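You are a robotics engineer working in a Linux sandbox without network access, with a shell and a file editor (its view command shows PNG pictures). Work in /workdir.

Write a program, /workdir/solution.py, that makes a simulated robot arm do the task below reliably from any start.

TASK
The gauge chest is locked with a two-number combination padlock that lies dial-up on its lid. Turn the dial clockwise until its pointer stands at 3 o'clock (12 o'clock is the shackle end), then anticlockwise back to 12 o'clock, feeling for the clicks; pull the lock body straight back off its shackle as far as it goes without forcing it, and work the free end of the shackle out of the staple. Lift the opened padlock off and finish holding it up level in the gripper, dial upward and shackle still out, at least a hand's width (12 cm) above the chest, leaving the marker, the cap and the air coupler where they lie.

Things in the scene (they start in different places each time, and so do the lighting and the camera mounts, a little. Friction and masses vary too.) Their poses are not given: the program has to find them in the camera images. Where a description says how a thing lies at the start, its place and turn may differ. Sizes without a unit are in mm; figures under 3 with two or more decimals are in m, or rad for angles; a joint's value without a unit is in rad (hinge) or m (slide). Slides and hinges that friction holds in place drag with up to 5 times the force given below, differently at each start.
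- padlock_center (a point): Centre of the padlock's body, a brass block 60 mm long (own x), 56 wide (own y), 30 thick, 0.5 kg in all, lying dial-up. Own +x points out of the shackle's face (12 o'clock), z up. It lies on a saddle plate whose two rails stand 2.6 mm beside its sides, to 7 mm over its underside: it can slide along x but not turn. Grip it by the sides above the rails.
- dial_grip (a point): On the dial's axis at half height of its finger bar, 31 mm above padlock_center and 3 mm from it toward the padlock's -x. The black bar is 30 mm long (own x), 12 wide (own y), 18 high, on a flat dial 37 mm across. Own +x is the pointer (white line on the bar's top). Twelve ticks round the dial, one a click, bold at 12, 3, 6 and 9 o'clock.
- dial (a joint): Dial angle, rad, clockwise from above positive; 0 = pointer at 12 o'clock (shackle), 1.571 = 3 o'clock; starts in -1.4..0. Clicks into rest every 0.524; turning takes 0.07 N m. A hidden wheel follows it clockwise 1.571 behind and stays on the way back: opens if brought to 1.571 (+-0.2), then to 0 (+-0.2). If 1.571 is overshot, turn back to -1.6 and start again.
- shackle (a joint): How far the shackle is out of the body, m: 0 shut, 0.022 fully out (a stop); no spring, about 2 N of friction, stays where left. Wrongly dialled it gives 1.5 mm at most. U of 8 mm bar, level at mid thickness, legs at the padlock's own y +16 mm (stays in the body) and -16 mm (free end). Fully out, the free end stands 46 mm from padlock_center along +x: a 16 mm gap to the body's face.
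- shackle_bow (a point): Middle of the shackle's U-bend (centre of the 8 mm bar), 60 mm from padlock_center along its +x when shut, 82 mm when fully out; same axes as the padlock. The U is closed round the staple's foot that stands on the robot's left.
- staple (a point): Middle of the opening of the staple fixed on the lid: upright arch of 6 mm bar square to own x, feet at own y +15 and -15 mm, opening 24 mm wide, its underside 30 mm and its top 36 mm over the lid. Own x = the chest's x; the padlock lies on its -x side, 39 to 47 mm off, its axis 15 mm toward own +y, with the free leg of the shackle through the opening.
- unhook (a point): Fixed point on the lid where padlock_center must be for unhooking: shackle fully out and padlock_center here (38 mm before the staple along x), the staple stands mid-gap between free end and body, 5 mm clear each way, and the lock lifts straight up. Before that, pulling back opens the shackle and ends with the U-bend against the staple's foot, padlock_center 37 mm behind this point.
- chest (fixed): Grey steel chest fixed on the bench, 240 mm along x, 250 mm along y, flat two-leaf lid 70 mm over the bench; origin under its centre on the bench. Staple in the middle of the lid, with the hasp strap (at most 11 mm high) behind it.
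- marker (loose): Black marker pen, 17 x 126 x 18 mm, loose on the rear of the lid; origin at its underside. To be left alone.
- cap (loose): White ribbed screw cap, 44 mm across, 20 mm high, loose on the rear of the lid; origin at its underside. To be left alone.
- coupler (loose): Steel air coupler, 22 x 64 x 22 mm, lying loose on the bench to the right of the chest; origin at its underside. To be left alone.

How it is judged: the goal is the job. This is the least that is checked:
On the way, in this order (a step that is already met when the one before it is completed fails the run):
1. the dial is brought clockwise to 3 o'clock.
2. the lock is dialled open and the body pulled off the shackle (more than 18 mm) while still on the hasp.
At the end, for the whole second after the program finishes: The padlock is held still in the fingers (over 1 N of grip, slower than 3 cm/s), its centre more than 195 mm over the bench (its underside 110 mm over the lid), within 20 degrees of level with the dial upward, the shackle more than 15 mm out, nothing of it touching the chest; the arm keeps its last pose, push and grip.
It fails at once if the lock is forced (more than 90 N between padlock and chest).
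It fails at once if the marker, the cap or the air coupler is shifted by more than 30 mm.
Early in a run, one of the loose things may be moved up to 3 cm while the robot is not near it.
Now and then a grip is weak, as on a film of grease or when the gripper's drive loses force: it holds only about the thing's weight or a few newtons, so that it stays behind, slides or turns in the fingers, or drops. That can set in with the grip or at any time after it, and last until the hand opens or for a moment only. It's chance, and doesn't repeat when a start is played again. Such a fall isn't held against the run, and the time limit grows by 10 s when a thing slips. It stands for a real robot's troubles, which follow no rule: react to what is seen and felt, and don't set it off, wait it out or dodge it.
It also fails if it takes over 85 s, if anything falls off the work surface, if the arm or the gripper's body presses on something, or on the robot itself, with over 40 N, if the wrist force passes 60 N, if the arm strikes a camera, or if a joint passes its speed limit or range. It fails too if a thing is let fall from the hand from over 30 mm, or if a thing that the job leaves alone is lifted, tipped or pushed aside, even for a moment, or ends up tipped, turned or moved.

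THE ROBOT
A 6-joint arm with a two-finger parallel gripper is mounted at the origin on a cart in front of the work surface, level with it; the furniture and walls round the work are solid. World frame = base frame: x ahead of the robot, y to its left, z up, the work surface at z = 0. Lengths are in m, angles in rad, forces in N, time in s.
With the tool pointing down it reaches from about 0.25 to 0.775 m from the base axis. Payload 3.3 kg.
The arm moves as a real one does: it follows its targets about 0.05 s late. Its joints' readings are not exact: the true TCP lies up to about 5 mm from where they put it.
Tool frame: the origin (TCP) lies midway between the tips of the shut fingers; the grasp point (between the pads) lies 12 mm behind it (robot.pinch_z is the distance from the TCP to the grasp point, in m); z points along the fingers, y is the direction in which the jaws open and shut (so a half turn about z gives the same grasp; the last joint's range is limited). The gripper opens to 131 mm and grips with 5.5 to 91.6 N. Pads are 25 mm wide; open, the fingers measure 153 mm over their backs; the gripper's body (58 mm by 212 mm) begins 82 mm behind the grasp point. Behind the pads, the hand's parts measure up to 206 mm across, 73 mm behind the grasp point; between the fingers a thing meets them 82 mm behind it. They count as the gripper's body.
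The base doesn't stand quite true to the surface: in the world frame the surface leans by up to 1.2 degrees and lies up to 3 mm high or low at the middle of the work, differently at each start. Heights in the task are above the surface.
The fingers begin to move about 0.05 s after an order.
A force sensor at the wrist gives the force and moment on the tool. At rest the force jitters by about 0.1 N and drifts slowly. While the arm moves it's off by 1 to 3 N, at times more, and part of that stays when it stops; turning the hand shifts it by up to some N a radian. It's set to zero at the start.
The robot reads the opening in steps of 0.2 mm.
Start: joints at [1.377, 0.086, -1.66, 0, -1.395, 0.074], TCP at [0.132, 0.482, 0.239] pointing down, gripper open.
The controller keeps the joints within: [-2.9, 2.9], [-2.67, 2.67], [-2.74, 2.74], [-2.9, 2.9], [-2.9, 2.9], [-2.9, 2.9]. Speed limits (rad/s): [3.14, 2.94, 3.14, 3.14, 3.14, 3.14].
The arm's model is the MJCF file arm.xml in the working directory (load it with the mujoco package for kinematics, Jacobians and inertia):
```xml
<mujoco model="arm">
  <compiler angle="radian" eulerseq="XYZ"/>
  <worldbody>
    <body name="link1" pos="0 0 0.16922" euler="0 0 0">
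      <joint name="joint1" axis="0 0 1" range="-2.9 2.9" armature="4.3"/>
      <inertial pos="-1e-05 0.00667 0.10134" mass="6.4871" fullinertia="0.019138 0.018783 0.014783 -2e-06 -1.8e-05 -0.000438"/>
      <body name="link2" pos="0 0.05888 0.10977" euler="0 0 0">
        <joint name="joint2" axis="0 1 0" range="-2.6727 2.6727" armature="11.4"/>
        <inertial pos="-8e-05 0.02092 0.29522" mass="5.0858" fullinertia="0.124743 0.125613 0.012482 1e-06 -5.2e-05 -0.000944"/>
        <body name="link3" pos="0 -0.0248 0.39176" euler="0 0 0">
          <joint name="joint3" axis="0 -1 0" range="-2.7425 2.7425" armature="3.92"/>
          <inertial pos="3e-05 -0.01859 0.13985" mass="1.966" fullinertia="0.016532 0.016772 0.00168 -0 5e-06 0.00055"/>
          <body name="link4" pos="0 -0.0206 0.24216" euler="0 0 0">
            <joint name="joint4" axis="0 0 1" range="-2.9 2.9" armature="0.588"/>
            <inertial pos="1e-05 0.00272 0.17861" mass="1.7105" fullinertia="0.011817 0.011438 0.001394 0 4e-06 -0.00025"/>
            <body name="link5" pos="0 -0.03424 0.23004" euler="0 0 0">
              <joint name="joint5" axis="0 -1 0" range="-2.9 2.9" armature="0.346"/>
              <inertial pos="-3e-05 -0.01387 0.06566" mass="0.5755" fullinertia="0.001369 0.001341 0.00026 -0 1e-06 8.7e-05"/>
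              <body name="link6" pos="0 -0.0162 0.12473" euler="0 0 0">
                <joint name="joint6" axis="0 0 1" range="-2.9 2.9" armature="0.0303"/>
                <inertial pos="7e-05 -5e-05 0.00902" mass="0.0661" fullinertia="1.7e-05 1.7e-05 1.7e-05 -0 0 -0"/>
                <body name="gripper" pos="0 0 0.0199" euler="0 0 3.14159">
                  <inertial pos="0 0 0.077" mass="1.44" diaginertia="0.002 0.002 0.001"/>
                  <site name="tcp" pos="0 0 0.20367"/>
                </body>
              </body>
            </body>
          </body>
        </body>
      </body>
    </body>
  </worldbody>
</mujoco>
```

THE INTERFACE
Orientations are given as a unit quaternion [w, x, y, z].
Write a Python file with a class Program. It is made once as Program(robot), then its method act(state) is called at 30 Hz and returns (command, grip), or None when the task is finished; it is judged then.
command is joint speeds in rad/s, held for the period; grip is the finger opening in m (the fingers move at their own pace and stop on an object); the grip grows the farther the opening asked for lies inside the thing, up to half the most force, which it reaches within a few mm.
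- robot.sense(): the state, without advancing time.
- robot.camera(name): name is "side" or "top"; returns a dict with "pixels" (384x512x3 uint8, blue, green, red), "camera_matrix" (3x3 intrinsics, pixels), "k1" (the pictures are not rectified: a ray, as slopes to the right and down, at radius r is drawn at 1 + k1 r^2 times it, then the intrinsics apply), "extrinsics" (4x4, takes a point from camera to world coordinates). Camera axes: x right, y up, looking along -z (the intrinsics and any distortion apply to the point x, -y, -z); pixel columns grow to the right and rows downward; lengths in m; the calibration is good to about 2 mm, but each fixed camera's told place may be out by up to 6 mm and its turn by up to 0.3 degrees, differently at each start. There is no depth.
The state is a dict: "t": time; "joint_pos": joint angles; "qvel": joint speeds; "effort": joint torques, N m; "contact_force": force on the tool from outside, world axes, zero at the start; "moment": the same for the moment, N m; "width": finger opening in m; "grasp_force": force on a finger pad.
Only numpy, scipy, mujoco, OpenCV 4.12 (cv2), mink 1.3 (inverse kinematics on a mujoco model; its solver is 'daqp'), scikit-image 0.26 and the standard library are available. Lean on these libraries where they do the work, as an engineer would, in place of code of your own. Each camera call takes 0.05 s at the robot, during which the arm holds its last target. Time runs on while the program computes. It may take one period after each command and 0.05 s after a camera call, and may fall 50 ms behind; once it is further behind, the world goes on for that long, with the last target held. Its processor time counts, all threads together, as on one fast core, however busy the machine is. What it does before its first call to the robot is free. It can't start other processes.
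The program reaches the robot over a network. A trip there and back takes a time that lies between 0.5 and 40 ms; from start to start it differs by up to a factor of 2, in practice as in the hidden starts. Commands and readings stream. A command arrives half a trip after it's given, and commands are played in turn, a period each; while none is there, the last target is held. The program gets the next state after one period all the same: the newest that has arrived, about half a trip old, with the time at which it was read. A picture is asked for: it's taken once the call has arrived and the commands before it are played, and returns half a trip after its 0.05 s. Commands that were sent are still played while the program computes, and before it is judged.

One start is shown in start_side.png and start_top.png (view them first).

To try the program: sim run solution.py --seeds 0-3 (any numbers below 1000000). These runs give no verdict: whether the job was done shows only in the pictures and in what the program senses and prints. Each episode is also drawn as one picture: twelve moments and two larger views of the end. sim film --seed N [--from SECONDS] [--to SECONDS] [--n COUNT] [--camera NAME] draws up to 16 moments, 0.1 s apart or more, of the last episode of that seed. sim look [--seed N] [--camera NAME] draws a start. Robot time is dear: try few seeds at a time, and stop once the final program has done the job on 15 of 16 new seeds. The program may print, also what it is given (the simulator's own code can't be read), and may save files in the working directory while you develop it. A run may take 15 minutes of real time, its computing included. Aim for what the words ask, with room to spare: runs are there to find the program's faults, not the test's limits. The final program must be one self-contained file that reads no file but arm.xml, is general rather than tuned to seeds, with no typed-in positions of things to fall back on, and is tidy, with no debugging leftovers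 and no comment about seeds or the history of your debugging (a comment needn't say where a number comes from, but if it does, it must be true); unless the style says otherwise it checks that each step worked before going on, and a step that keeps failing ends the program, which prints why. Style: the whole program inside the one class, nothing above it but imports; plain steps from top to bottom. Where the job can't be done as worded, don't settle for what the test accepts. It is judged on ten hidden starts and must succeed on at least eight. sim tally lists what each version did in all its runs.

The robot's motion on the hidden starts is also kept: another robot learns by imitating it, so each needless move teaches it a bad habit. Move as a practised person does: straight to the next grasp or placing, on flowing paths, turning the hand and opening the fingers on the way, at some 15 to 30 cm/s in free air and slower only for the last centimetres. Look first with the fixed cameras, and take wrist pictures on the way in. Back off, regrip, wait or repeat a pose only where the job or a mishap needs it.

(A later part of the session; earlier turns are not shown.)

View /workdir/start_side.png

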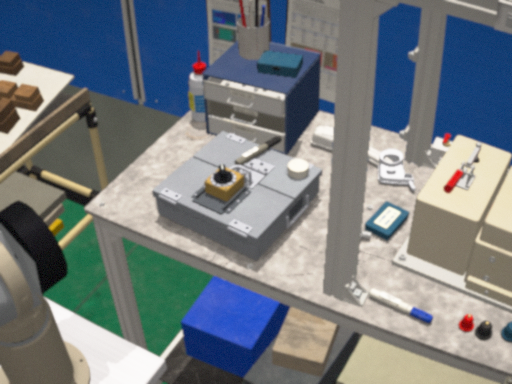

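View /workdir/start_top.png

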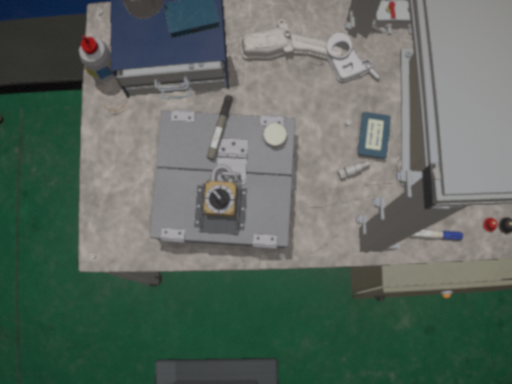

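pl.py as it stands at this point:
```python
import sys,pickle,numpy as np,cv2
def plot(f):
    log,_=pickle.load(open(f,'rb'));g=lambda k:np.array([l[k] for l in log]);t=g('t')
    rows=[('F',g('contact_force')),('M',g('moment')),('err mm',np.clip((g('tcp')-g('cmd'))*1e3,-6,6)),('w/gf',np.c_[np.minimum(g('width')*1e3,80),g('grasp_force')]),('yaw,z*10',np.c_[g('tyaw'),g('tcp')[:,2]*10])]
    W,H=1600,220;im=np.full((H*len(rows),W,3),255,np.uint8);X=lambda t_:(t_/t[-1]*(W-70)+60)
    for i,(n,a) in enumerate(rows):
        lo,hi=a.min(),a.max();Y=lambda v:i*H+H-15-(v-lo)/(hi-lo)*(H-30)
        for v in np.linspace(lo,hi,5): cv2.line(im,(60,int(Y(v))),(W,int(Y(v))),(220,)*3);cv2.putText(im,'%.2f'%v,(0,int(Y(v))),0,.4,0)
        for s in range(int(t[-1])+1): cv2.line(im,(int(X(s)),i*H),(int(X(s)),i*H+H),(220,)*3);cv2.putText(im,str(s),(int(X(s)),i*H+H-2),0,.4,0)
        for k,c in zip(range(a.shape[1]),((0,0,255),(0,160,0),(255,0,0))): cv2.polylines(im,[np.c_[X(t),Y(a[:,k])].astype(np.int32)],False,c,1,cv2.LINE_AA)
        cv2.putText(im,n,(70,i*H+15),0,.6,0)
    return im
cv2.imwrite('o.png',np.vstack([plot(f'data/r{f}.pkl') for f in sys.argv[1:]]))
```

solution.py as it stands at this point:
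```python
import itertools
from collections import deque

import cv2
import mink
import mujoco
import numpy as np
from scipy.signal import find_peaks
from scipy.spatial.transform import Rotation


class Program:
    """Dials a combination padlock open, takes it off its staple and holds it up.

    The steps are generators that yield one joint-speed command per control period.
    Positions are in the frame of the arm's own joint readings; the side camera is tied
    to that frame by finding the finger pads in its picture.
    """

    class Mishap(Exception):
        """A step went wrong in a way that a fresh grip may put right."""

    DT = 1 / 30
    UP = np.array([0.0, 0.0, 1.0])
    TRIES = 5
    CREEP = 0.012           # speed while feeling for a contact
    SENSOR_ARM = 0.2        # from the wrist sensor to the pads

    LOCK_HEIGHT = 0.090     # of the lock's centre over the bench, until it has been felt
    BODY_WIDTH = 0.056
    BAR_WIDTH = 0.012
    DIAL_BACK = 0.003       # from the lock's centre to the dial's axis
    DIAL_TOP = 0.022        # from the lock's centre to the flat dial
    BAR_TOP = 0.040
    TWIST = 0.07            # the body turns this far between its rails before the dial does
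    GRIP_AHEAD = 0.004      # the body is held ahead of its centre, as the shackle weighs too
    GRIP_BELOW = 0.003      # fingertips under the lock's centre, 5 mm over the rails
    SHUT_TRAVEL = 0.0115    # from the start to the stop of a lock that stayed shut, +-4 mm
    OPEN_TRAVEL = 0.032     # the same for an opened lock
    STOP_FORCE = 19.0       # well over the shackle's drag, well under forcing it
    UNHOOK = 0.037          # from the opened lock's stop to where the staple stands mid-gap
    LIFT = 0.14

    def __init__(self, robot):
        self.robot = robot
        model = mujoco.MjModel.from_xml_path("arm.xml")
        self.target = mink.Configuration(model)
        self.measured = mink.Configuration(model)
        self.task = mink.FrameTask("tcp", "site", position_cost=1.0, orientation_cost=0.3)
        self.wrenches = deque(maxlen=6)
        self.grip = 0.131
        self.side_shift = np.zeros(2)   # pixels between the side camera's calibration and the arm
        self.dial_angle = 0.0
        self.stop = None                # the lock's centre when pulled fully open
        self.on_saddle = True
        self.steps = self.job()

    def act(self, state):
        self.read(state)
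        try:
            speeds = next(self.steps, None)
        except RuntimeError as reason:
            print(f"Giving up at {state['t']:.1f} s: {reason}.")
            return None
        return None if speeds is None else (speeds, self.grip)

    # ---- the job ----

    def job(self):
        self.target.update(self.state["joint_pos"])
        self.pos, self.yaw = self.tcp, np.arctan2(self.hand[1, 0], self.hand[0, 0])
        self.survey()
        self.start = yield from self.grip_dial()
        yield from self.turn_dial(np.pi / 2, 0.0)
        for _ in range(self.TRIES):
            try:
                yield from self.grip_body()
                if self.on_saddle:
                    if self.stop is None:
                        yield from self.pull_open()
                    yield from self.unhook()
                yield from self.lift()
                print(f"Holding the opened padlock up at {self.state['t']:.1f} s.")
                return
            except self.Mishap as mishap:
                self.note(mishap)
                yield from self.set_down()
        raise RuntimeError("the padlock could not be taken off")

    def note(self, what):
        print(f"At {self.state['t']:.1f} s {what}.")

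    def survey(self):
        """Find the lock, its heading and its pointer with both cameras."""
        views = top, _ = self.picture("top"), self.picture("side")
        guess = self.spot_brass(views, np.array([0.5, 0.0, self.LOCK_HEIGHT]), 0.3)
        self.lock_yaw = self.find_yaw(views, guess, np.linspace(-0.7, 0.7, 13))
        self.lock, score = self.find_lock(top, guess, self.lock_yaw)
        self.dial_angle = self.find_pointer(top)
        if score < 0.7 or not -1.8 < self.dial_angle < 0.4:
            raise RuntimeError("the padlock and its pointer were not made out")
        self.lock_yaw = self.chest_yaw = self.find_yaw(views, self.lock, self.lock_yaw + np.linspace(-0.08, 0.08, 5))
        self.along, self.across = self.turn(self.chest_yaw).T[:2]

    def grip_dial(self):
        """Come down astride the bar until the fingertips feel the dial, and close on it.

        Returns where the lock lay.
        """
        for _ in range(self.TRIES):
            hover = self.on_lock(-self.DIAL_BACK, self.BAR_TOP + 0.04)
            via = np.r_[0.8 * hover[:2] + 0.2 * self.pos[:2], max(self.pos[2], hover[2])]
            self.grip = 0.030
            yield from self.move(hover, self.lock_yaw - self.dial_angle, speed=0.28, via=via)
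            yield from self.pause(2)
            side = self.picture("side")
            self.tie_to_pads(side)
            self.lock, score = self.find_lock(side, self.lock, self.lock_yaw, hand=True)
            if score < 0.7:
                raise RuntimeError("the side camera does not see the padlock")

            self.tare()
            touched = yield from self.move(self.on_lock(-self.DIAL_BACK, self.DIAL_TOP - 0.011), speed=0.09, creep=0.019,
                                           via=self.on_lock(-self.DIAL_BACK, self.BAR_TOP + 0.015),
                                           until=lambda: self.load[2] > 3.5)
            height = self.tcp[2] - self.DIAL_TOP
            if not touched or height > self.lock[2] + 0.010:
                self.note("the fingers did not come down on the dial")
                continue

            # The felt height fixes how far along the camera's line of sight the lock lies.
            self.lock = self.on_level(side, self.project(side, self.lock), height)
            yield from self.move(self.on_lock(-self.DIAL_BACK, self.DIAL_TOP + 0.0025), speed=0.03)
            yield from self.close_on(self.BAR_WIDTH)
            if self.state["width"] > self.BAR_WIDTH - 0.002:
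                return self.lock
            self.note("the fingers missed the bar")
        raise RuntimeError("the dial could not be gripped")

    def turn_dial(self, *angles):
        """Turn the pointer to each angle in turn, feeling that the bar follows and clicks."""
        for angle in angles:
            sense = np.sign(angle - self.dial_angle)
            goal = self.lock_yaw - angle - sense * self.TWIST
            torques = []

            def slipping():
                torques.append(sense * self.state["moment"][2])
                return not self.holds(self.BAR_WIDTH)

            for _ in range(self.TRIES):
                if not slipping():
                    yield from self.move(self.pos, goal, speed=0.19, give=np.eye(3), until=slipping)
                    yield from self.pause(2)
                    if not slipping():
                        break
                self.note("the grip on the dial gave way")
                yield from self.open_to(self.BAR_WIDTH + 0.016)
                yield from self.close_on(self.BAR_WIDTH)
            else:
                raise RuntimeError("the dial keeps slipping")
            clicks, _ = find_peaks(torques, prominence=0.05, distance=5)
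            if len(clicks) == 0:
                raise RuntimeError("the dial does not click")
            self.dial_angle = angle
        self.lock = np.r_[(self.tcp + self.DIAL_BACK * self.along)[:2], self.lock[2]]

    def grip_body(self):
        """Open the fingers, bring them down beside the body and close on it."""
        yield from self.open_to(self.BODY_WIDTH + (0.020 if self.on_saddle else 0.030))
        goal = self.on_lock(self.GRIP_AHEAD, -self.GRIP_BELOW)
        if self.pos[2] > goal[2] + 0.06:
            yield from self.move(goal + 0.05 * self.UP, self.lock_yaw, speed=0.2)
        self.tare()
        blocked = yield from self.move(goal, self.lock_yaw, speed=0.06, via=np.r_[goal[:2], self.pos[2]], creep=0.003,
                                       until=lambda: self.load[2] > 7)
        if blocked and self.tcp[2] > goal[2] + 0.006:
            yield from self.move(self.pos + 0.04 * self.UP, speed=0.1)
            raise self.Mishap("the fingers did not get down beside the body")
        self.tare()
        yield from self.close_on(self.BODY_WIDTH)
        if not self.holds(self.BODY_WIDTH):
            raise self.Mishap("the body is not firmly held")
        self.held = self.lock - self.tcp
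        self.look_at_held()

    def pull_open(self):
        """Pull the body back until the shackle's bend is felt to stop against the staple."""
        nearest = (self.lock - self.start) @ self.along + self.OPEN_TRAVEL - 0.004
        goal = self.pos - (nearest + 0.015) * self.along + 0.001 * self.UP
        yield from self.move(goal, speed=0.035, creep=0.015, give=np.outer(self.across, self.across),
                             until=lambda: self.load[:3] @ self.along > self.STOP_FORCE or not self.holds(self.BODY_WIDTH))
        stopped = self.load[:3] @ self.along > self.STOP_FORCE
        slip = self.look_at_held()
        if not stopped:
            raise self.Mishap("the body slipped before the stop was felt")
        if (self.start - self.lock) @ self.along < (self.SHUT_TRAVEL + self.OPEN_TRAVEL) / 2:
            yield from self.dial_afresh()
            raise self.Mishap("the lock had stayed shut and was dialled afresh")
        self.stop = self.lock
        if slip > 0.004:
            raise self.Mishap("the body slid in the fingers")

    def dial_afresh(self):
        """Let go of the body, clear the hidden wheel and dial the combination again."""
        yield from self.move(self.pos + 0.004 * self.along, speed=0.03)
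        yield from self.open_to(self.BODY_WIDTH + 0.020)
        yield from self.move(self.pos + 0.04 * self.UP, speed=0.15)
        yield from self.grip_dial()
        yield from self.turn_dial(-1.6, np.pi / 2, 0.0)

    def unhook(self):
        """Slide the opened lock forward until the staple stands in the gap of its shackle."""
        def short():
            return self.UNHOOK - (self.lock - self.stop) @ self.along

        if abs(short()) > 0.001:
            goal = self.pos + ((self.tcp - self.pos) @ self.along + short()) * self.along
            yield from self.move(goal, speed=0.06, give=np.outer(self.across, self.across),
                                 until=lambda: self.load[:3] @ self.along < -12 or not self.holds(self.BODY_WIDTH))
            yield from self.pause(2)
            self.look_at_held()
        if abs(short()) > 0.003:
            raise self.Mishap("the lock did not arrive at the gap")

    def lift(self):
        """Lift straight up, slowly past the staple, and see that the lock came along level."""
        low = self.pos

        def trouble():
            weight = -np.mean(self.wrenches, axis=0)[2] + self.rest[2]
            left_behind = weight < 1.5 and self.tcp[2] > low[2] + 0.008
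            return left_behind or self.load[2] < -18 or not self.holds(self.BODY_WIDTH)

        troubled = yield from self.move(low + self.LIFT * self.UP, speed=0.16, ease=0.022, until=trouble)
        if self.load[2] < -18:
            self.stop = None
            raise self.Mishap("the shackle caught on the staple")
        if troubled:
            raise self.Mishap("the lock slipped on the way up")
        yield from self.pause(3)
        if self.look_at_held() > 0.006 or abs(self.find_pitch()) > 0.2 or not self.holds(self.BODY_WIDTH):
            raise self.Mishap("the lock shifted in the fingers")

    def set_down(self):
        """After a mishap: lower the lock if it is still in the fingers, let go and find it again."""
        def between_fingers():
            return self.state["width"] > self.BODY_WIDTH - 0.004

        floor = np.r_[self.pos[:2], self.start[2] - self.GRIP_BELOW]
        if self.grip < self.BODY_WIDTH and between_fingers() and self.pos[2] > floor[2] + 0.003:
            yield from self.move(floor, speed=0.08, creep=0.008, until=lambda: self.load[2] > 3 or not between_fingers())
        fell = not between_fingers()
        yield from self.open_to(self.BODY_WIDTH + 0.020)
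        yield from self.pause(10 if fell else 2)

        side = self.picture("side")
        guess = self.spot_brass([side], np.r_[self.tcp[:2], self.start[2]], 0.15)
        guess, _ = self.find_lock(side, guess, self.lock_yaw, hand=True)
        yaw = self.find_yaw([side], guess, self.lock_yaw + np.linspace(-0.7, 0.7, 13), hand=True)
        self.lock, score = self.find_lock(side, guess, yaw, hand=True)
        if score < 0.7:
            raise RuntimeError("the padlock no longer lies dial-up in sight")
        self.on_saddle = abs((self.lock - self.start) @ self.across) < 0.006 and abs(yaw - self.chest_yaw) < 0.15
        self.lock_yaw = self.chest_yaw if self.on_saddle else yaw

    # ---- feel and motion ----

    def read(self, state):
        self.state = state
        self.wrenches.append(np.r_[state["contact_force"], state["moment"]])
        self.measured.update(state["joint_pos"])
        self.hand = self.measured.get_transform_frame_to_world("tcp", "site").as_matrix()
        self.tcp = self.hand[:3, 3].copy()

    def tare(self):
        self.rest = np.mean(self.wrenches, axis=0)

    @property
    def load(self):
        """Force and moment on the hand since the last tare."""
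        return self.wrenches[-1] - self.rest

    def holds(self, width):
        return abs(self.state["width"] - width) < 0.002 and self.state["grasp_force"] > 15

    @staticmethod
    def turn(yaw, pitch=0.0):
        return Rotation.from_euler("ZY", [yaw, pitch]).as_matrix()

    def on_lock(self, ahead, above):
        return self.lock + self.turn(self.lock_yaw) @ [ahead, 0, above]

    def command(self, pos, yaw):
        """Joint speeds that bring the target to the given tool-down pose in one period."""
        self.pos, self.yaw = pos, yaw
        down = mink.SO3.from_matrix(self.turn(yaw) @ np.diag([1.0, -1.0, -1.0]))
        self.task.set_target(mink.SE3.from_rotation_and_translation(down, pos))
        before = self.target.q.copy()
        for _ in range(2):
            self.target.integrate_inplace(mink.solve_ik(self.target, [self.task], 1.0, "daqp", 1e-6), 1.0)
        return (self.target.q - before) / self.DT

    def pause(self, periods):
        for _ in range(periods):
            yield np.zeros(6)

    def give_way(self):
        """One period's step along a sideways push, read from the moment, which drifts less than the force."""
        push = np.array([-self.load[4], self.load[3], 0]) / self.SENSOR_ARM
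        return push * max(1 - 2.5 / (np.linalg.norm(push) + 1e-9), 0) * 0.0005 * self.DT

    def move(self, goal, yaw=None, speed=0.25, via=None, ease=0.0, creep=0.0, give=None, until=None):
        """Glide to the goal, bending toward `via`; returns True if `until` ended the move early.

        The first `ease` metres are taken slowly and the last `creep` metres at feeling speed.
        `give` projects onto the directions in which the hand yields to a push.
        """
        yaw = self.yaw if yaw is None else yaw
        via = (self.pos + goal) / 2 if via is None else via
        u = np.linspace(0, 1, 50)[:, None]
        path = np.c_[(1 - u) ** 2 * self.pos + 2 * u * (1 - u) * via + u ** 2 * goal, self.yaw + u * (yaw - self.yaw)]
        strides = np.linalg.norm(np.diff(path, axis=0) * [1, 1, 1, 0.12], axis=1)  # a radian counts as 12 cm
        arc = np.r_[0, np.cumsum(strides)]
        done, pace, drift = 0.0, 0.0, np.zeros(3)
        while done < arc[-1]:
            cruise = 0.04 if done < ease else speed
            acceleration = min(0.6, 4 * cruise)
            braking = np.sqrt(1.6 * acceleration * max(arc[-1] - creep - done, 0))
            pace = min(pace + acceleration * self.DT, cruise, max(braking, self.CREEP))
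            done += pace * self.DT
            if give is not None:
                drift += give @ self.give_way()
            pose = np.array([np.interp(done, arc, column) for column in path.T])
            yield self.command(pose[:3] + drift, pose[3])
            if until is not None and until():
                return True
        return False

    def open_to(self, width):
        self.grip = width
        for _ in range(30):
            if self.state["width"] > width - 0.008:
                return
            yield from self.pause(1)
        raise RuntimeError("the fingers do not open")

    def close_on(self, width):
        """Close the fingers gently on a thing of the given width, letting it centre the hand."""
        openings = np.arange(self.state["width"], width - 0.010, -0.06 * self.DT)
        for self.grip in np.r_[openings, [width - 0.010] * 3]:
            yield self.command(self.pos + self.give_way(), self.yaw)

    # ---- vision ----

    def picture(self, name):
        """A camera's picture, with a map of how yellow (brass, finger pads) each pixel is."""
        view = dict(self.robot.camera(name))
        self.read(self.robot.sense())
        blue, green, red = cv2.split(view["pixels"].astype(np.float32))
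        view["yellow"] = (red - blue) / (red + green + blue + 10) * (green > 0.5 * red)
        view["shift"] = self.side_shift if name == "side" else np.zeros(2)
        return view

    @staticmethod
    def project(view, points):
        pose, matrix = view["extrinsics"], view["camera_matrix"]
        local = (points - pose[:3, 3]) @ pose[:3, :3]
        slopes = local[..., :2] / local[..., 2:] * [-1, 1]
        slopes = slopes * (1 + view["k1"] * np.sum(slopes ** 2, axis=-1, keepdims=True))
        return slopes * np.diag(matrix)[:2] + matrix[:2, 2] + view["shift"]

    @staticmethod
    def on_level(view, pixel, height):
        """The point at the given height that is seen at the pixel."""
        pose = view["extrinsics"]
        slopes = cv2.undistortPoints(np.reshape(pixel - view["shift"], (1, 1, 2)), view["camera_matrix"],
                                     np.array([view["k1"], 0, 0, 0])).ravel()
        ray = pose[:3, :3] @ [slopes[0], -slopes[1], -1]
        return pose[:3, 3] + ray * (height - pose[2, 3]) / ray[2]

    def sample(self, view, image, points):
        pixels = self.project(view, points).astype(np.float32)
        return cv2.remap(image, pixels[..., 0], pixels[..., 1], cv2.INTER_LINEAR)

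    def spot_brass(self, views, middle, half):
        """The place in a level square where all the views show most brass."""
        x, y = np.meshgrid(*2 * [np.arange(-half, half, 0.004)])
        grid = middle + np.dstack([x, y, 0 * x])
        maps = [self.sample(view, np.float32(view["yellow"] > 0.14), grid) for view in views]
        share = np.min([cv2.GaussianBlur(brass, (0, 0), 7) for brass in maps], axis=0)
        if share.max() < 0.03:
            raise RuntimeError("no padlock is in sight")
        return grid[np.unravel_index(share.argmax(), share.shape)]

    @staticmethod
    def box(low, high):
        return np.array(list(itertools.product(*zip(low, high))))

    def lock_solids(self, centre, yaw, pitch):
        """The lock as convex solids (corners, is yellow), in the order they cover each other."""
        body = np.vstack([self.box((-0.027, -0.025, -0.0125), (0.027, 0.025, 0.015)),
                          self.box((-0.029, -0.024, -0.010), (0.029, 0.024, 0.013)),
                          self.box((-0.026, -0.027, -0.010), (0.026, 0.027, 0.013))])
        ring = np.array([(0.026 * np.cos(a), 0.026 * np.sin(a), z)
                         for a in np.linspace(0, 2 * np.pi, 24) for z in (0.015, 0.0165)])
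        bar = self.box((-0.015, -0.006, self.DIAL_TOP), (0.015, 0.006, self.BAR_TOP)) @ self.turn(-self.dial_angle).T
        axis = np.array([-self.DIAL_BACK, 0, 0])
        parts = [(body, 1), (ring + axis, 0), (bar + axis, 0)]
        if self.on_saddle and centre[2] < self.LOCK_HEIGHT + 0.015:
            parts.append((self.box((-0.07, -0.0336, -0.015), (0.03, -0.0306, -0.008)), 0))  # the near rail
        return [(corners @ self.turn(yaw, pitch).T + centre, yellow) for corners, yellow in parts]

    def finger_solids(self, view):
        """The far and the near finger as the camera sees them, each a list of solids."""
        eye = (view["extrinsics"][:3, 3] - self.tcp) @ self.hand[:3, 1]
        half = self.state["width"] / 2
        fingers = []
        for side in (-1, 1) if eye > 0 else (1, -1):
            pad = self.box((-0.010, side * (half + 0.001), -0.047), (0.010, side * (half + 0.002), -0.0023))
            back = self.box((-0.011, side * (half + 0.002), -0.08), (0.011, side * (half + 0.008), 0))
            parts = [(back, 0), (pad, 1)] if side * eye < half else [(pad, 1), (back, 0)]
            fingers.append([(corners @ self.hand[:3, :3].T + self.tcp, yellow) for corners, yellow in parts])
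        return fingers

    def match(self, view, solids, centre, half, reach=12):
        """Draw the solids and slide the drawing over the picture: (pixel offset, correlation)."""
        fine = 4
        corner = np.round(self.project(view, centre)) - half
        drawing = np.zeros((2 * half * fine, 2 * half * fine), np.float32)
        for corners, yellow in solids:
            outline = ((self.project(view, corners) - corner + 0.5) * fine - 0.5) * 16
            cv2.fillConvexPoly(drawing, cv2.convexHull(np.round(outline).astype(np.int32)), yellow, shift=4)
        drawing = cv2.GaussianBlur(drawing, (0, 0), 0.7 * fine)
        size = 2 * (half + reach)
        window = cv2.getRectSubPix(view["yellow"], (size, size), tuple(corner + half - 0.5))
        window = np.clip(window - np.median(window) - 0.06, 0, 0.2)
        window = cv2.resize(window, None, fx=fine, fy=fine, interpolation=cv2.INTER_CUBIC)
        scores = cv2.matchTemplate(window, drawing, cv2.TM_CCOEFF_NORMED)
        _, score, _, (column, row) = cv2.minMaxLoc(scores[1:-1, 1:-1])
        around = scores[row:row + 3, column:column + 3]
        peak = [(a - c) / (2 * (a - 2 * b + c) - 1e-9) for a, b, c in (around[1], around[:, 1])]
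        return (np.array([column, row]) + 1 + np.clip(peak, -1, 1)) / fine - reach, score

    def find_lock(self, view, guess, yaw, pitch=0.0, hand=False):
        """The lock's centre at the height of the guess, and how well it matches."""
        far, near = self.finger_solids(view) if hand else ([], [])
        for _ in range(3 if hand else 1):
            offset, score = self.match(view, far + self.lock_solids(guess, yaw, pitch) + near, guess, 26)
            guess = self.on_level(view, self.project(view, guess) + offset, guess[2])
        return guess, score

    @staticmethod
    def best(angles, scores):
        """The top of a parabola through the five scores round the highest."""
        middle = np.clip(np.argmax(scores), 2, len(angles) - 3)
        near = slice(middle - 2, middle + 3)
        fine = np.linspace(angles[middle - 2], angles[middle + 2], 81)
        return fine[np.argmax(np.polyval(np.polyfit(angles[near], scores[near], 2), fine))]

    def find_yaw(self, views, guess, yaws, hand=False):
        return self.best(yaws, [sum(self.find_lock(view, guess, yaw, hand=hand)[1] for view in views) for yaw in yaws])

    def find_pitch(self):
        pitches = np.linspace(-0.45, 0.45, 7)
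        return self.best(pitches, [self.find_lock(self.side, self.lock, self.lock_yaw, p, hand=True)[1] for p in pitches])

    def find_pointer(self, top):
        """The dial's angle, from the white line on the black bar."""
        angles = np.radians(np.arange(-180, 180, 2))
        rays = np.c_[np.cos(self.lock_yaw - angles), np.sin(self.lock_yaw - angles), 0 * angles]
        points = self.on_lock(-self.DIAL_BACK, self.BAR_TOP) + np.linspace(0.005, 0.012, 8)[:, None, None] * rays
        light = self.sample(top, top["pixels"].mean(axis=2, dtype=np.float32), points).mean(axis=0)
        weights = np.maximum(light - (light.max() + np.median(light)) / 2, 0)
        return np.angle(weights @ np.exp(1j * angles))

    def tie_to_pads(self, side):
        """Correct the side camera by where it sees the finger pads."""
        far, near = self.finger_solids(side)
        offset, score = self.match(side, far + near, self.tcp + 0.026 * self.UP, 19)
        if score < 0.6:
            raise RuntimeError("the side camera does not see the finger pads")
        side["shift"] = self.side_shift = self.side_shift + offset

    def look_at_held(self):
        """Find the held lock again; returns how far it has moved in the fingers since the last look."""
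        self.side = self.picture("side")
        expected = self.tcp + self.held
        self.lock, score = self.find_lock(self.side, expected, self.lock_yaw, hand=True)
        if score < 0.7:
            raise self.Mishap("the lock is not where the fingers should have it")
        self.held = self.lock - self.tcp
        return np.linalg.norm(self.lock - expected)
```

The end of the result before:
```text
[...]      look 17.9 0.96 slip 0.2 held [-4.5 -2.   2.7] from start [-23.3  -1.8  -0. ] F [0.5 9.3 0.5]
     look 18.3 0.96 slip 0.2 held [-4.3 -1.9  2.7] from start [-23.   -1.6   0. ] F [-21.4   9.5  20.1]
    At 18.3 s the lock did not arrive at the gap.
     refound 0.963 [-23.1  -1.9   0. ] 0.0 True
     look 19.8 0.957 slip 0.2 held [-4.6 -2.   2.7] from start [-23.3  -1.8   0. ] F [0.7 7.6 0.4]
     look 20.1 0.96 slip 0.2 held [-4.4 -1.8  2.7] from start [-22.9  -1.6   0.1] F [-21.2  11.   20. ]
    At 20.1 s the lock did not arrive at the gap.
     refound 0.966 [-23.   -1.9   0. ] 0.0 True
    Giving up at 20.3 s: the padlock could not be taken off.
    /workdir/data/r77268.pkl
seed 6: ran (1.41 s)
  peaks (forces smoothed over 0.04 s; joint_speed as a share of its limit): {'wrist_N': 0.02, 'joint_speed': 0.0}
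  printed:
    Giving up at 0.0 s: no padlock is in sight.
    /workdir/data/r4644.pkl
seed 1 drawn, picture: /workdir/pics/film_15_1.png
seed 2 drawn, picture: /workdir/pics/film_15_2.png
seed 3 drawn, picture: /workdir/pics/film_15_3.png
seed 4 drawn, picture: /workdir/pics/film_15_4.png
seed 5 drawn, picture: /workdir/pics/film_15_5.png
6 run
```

```bash
cd /workdir; python pl.py 77268 18536; cat > v9.py <<'E'
import pickle,numpy as np,cv2,solution
P=solution.Program(None)
_,pics=pickle.load(open('data/r4644.pkl','rb'))
top=np.hstack([p['pixels'] for p in pics]);y=np.hstack([cv2.cvtColor(np.clip(p['yellow']*800,0,255).astype(np.uint8),8) for p in pics])
_,pics=pickle.load(open('data/r77268.pkl','rb'));row=[]
for p in pics[2:6]:
    P.hand=p['hand'];P.tcp=p['hand'][:3,3];P.state={'width':p['w']}
    u,v=P.project(p,P.tcp).astype(int);im=cv2.resize(p['pixels'][v-32:v+32,u-21:u+21],None,fx=6,fy=6,interpolation=cv2.INTER_CUBIC)
    a,b=P.finger_solids(p)
    for c,k in a+b:
        if k: cv2.polylines(im,[cv2.convexHull(((P.project(p,c)-[u-21.5,v-32.5])*6).astype(np.int32))],True,(0,0,255))
    row.append(im)
r=np.hstack(row);r=np.pad(r,((0,0),(0,1024-r.shape[1]),(0,0)))
cv2.imwrite('o2.png',np.vstack([top,y,r]))
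E
python v9.py
```

View /workdir/o.png

View /workdir/o2.png

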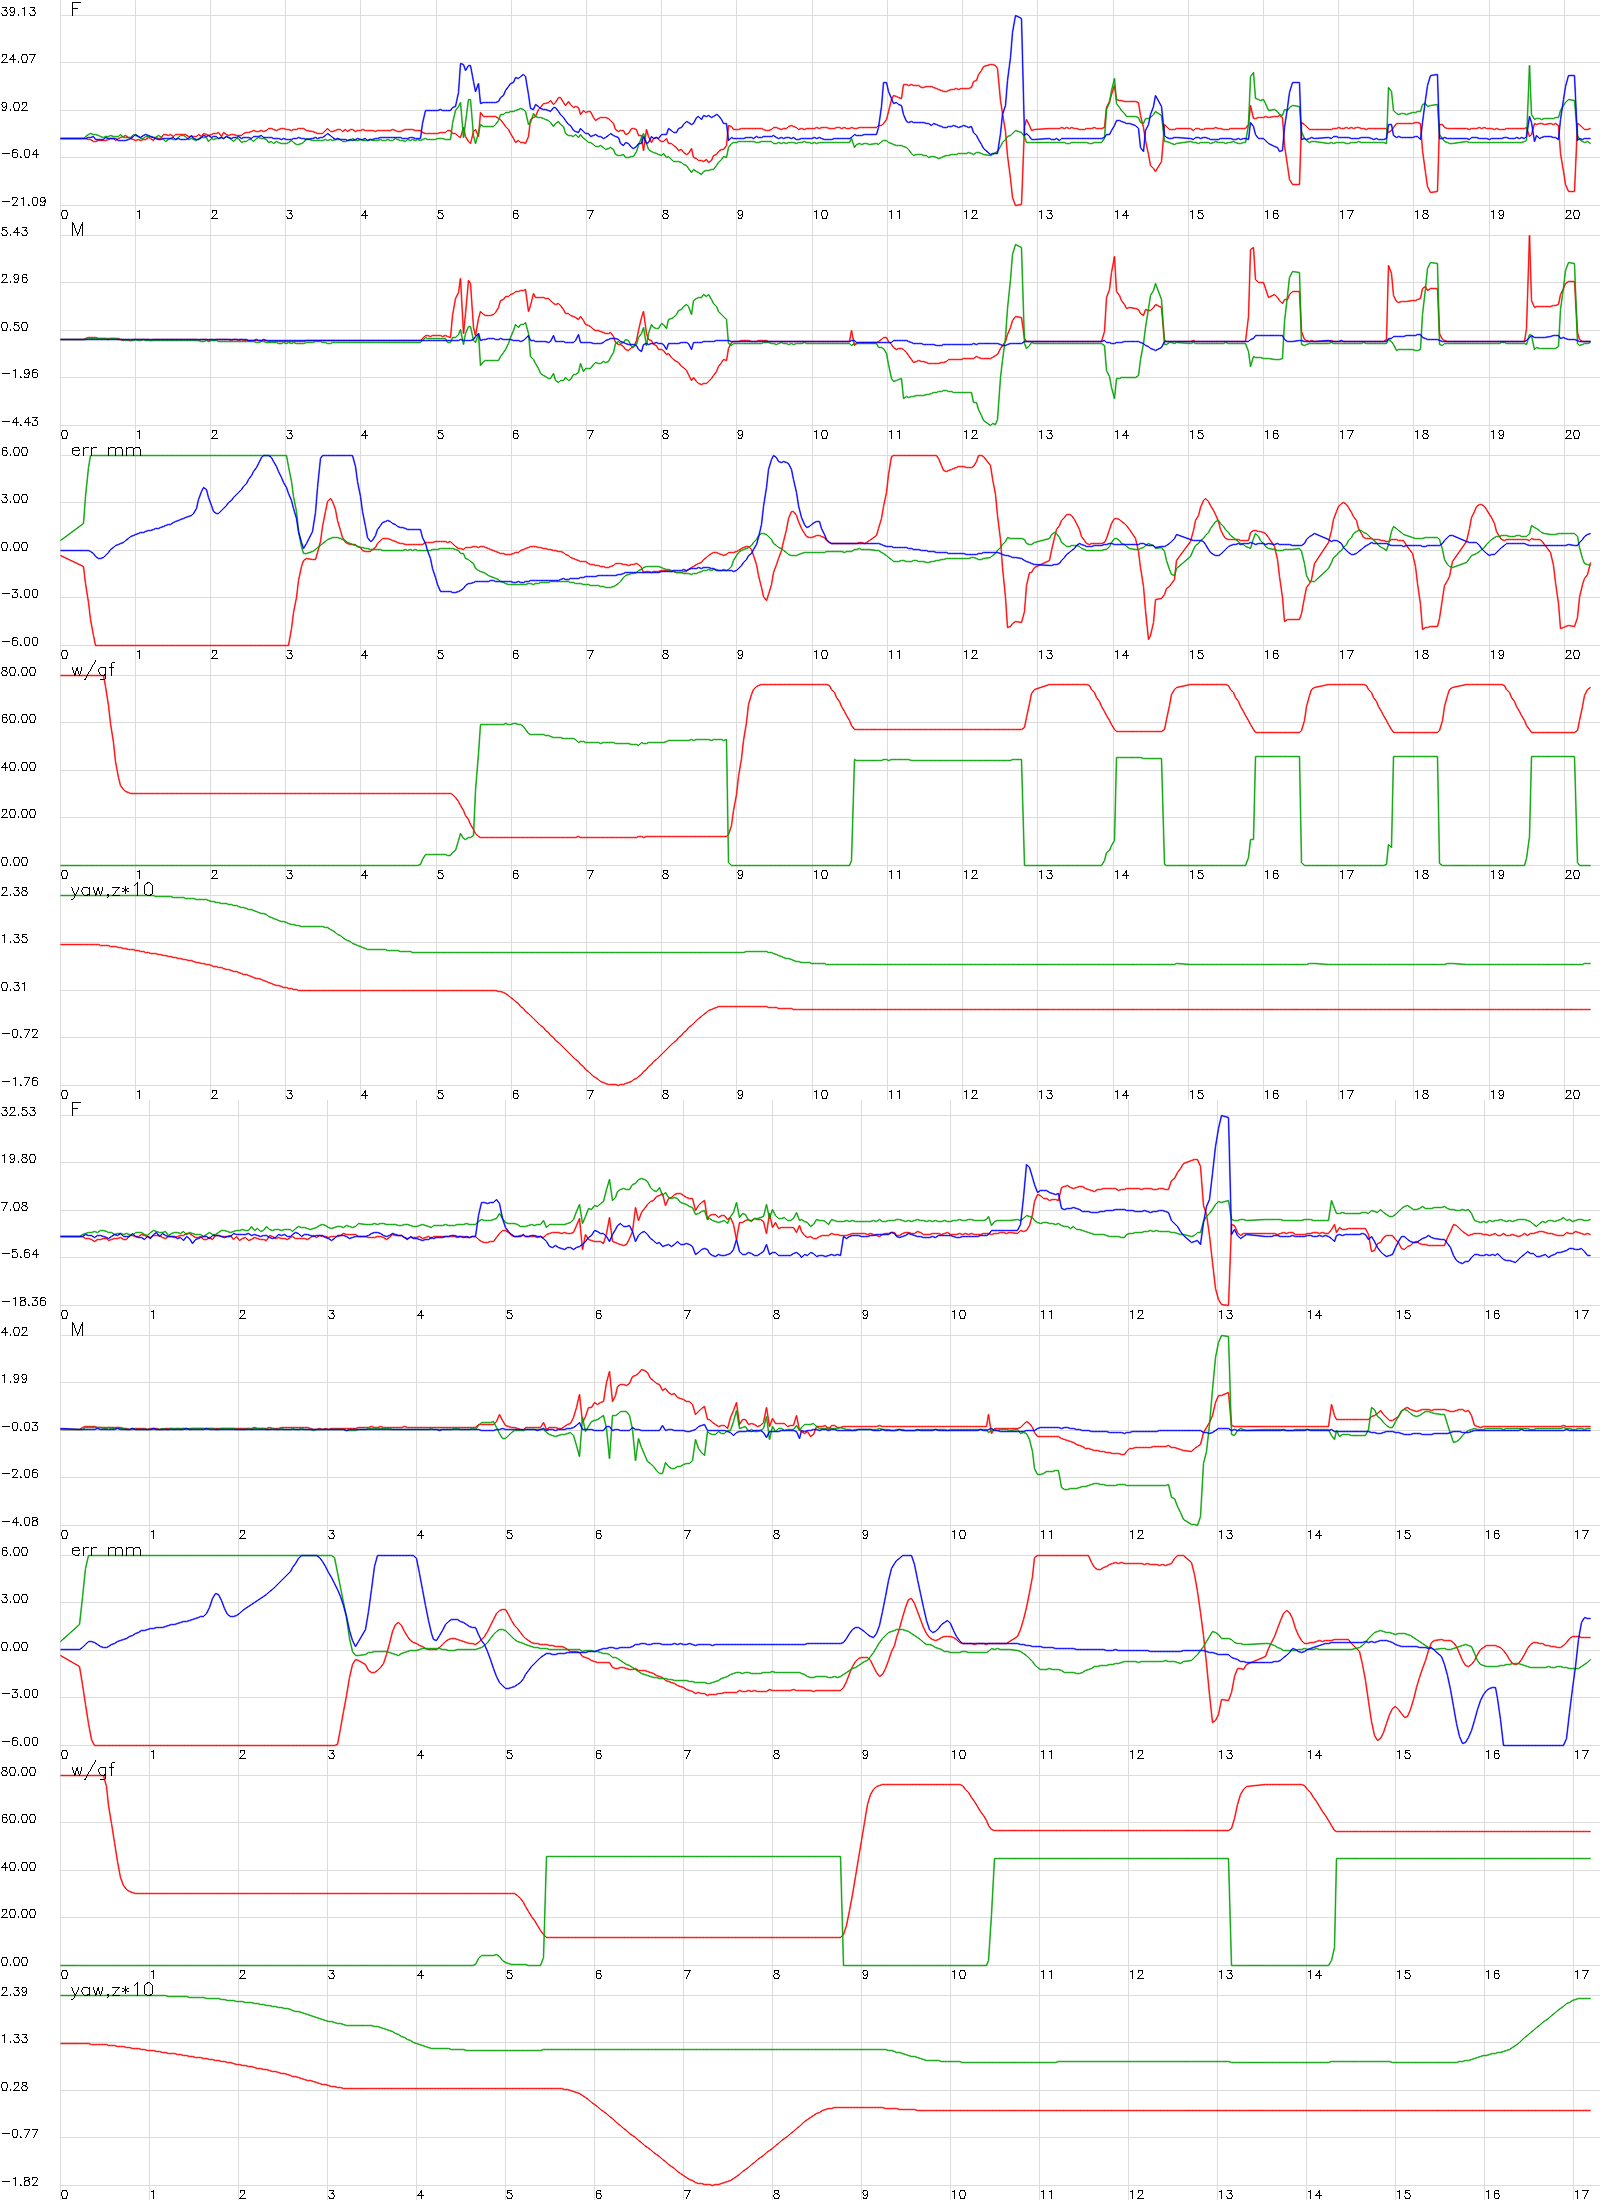

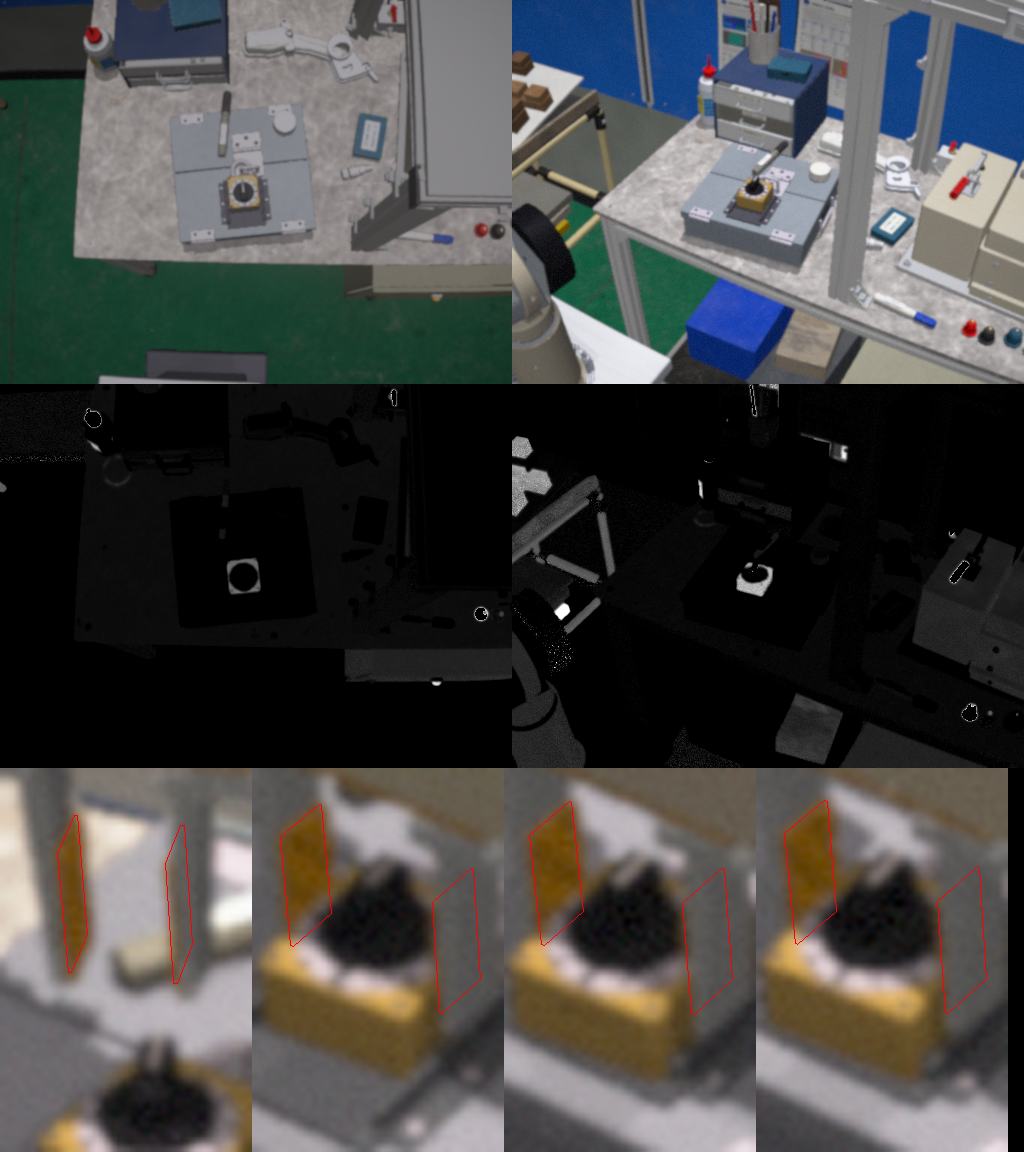

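```bash
cd /workdir; cat > v10.py <<'E'
import pickle,numpy as np,cv2,solution
np.set_printoptions(precision=2,suppress=True,linewidth=200)
P=solution.Program(None)
_,pics=pickle.load(open('data/p6.pkl','rb'))
def feat(px,mode):
    b,g,r=cv2.split(px.astype(np.float32))
    if mode==0: return (r-b)/(r+g+b+10)
    if mode==1: return (r-b)/400
    if mode==2: return (r-b)/(cv2.GaussianBlur(r+g+b,(0,0),3)+10)
def solids(view,o,wd=.010,z0=.0023,z1=.047):
    s=P;eye=(view["extrinsics"][:3,3]-s.tcp)@s.hand[:3,1];half=s.state["width"]/2;f=[]
    for side in (-1,1) if eye>0 else (1,-1):
        pad=s.box((-wd,side*(half+o),-z1),(wd,side*(half+o+.001),-z0));back=s.box((-.011,side*(half+o+.001),-.08),(.011,side*(half+.008),0))
        f+=[(c@s.hand[:3,:3].T+s.tcp,y) for c,y in ([(back,0),(pad,1)] if side*eye<half else [(pad,1),(back,0)])]
    return f
runs=[(23032,0),(81448,0),(73845,0),(18536,0),(77268,0)]
for mode in (0,1,2):
  for o in (.001,.002):
    print(mode,o);R=[]
    for p in pics[1:7]+pics[8:]:
        v=dict(p['side'],shift=np.zeros(2),yellow=feat(p['side']['pixels'],mode));P.hand=p['T'];P.tcp=p['T'][:3,3];P.state={'width':p['w']}
        d,sc=P.match(v,solids(v,o),P.tcp+[0,0,.026],19);R.append([*d,sc])
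    print(np.array(R).T)
    R=[]
    for f,_ in runs:
        p=pickle.load(open(f'data/r{f}.pkl','rb'))[1][2];v=dict(p,yellow=feat(p['pixels'],mode));P.hand=p['hand'];P.tcp=p['hand'][:3,3];P.state={'width':p['w']}
        d,sc=P.match(v,solids(v,o),P.tcp+[0,0,.026],19);R.append([*d,sc])
    print('  runs',np.array(R).T)
E
python v10.py
```

```text
0 0.001
[[-2.47 -2.84 -2.9  -3.01 -2.5  -2.53 -2.87]
 [ 4.04  4.01  3.84  4.03  4.17  4.43  3.74]
 [ 0.99  0.95  0.99  0.99  0.97  0.96  0.99]]
  runs [[-0.04 -0.05 -0.02 -0.01 -0.  ]
 [-0.38 -0.21 -0.06  0.15  0.05]
 [ 0.95  0.98  0.99  0.98  0.99]]
0 0.002
[[-2.8  -2.44 -2.56 -2.57 -2.99 -2.98 -2.49]
 [ 4.33  3.36  4.01  4.16  4.26  4.51  3.94]
 [ 0.99  0.94  0.99  0.99  0.97  0.96  0.99]]
  runs [[-0.34 -0.52 -0.5   0.49  0.51]
 [-0.04 -0.05  0.09  0.2   0.08]
 [ 0.91  0.98  0.99  0.98  0.98]]
1 0.001
[[-2.51 -2.76 -2.81 -2.9  -2.66 -2.73 -2.77]
 [ 4.17  3.87  3.9   4.02  3.92  4.09  3.82]
 [ 0.99  0.94  0.99  0.98  0.95  0.95  0.99]]
  runs [[-0.07 -0.22 -0.17  0.02  0.15]
 [-0.26 -0.28 -0.23  0.26 -0.18]
 [ 0.95  0.98  0.97  0.96  0.96]]
1 0.002
[[-2.84 -2.26 -2.46 -2.45 -3.05 -3.08 -2.4 ]
 [ 4.45  3.81  4.12  4.14  4.38  4.53  4.02]
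 [ 0.99  0.92  0.99  0.98  0.95  0.95  0.98]]
  runs [[-0.47 -0.7  -0.63  0.54  0.68]
 [-0.64 -0.1  -0.07  0.3  -0.17]
 [ 0.89  0.97  0.97  0.96  0.96]]
2 0.001
[[-2.44 -2.8  -2.87 -3.01 -2.54 -2.54 -2.87]
 [ 3.92  3.7   3.64  3.9   4.02  4.54  3.64]
 [ 0.99  0.93  0.99  0.98  0.95  0.96  0.99]]
  runs [[-0.07 -0.19 -0.03 -0.01  0.01]
 [-0.42 -0.5  -0.15  0.04 -0.16]
 [ 0.94  0.97  0.98  0.97  0.97]]
2 0.002
[[-2.77 -2.32 -2.52 -2.55 -3.04 -3.   -2.48]
 [ 4.2   3.74  3.86  4.03  4.12  4.62  3.84]
 [ 0.99  0.92  1.    0.99  0.95  0.95  0.99]]
  runs [[-0.46 -0.67 -0.49  0.51  0.53]
 [-0.75 -0.32  0.01  0.09 -0.15]
 [ 0.9   0.97  0.98  0.97  0.97]]
```

```bash
cd /workdir; python - <<'E'
s=open('solution.py').read()
def rep(a,b):
    global s
    assert s.count(a)==1,a
    s=s.replace(a,b)
rep('''        maps = [self.sample(view, np.float32(view["yellow"] > 0.14), grid) for view in views]
        share = np.min([cv2.GaussianBlur(brass, (0, 0), 7) for brass in maps], axis=0)
        if share.max() < 0.03:
            raise RuntimeError("no padlock is in sight")
        return grid[np.unravel_index(share.argmax(), share.shape)]
''','''        maps = [self.sample(view, view["yellow"], grid) for view in views]
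        maps = [np.clip(yellow - cv2.blur(yellow, (31, 31)) - 0.05, 0, 0.1) for yellow in maps]
        brass = np.prod([cv2.GaussianBlur(yellow, (0, 0), 7) for yellow in maps], axis=0)
        return grid[np.unravel_index(brass.argmax(), brass.shape)]
''')
rep('''(half + 0.001), -0.047), (0.010, side * (half + 0.002), -0.0023))''','''(half + 0.0014), -0.048), (0.010, side * (half + 0.0024), -0.0033))''')
rep('''(-0.011, side * (half + 0.002), -0.08)''','''(-0.011, side * (half + 0.0024), -0.08)''')
rep('''            yield from self.move(self.on_lock(-self.DIAL_BACK, self.DIAL_TOP + 0.0025), speed=0.03)
''','''            yield from self.move(self.on_lock(-self.DIAL_BACK, self.DIAL_TOP + 0.004), speed=0.04)
            yield from self.settle()
''')
rep('''        self.lock = np.r_[(self.tcp + self.DIAL_BACK''','''        # The last click holds the body to the dial, so turning back squares it between the rails.
        yield from self.move(self.pos, self.lock_yaw, speed=0.1, give=self.LEVEL)
        yield from self.pause(1)
        self.lock = np.r_[(self.tcp + self.DIAL_BACK''')
rep("give=np.eye(3), until=slipping","give=self.LEVEL, until=slipping")
rep('''    TRIES = 5
''','''    LEVEL = np.diag([1.0, 1.0, 0.0])
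    TRIES = 5
''')
rep('''        self.held = self.lock - self.tcp
        self.look_at_held()

''','''        self.held = self.lock - self.tcp
        if self.on_saddle:
            yield from self.move(self.pos + self.FLOAT * self.UP, self.chest_yaw, speed=0.04)
            yield from self.settle()
            self.lock_yaw = self.chest_yaw
        self.look_at_held()

    def slide_goal(self, distance):
        """The hand's goal for sliding the lock forward this far, onto the saddle's middle line."""
        aside = (self.start - self.lock) @ self.across
        return np.r_[(self.tcp + distance * self.along + aside * self.across)[:2], self.pos[2]]

''')
rep('''"""Open the fingers, bring them down beside the body and close on it."""''','''"""Bring the open fingers down beside the body, close on it and take its weight."""''')
rep('''    SHUT_TRAVEL =''','''    FLOAT = 0.003           # the lock slides this far over the saddle, still between the rails
    SHUT_TRAVEL =''')
rep('''        goal = self.pos - (nearest + 0.015) * self.along + 0.001 * self.UP
        yield from self.move(goal, speed=0.035, creep=0.015,''','''        yield from self.move(self.slide_goal(-nearest - 0.017), speed=0.035, creep=0.017,''')
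rep('''            goal = self.pos + ((self.tcp - self.pos) @ self.along + short()) * self.along
            yield from self.move(goal, speed=0.06,''','''            yield from self.move(self.slide_goal(short()), speed=0.06,''')
rep('''    def give_way(self):''','''    def settle(self):
        """Let the arm overcome its joints' friction and rise to its target's height."""
        for _ in range(15):
            if self.tcp[2] > self.pos[2] - 0.0018:
                return
            yield from self.pause(1)

    def give_way(self):''')
rep('''        self.lock_yaw = self.chest_yaw if self.on_saddle else yaw
''','''        self.lock_yaw = self.chest_yaw if abs(yaw - self.chest_yaw) < 0.04 else yaw
''')
open('solution.py','w').write(s)
E
cat > v11.py <<'E'
import pickle,numpy as np,glob,solution,time
np.set_printoptions(precision=3,suppress=True)
S=[(f,pickle.load(open(f,'rb'))) for f in sorted(glob.glob('data/r*.pkl'))]
for f,(log,pics) in S:
    class R:
        def camera(s,n): return {k:pics[n=='side'][k] for k in('pixels','k1','extrinsics','camera_matrix')}
        def sense(s): return log[0]
    P=solution.Program(R());t=time.process_time();P.survey();print(f,P.lock,round(P.lock_yaw,3),round(P.dial_angle,2),round(time.process_time()-t,2))
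E
python v11.py && sim run dev.py --seeds 3-6
```

```text
Traceback (most recent call last):
  File "/workdir/v11.py", line 8, in <module>
    P=solution.Program(R());t=time.process_time();P.survey();print(f,P.lock,round(P.lock_yaw,3),round(P.dial_angle,2),round(time.process_time()-t,2))
                                                  ~~~~~~~~^^
  File "/workdir/solution.py", line 103, in survey
    raise RuntimeError("the padlock and its pointer were not made out")
RuntimeError: the padlock and its pointer were not made out
```

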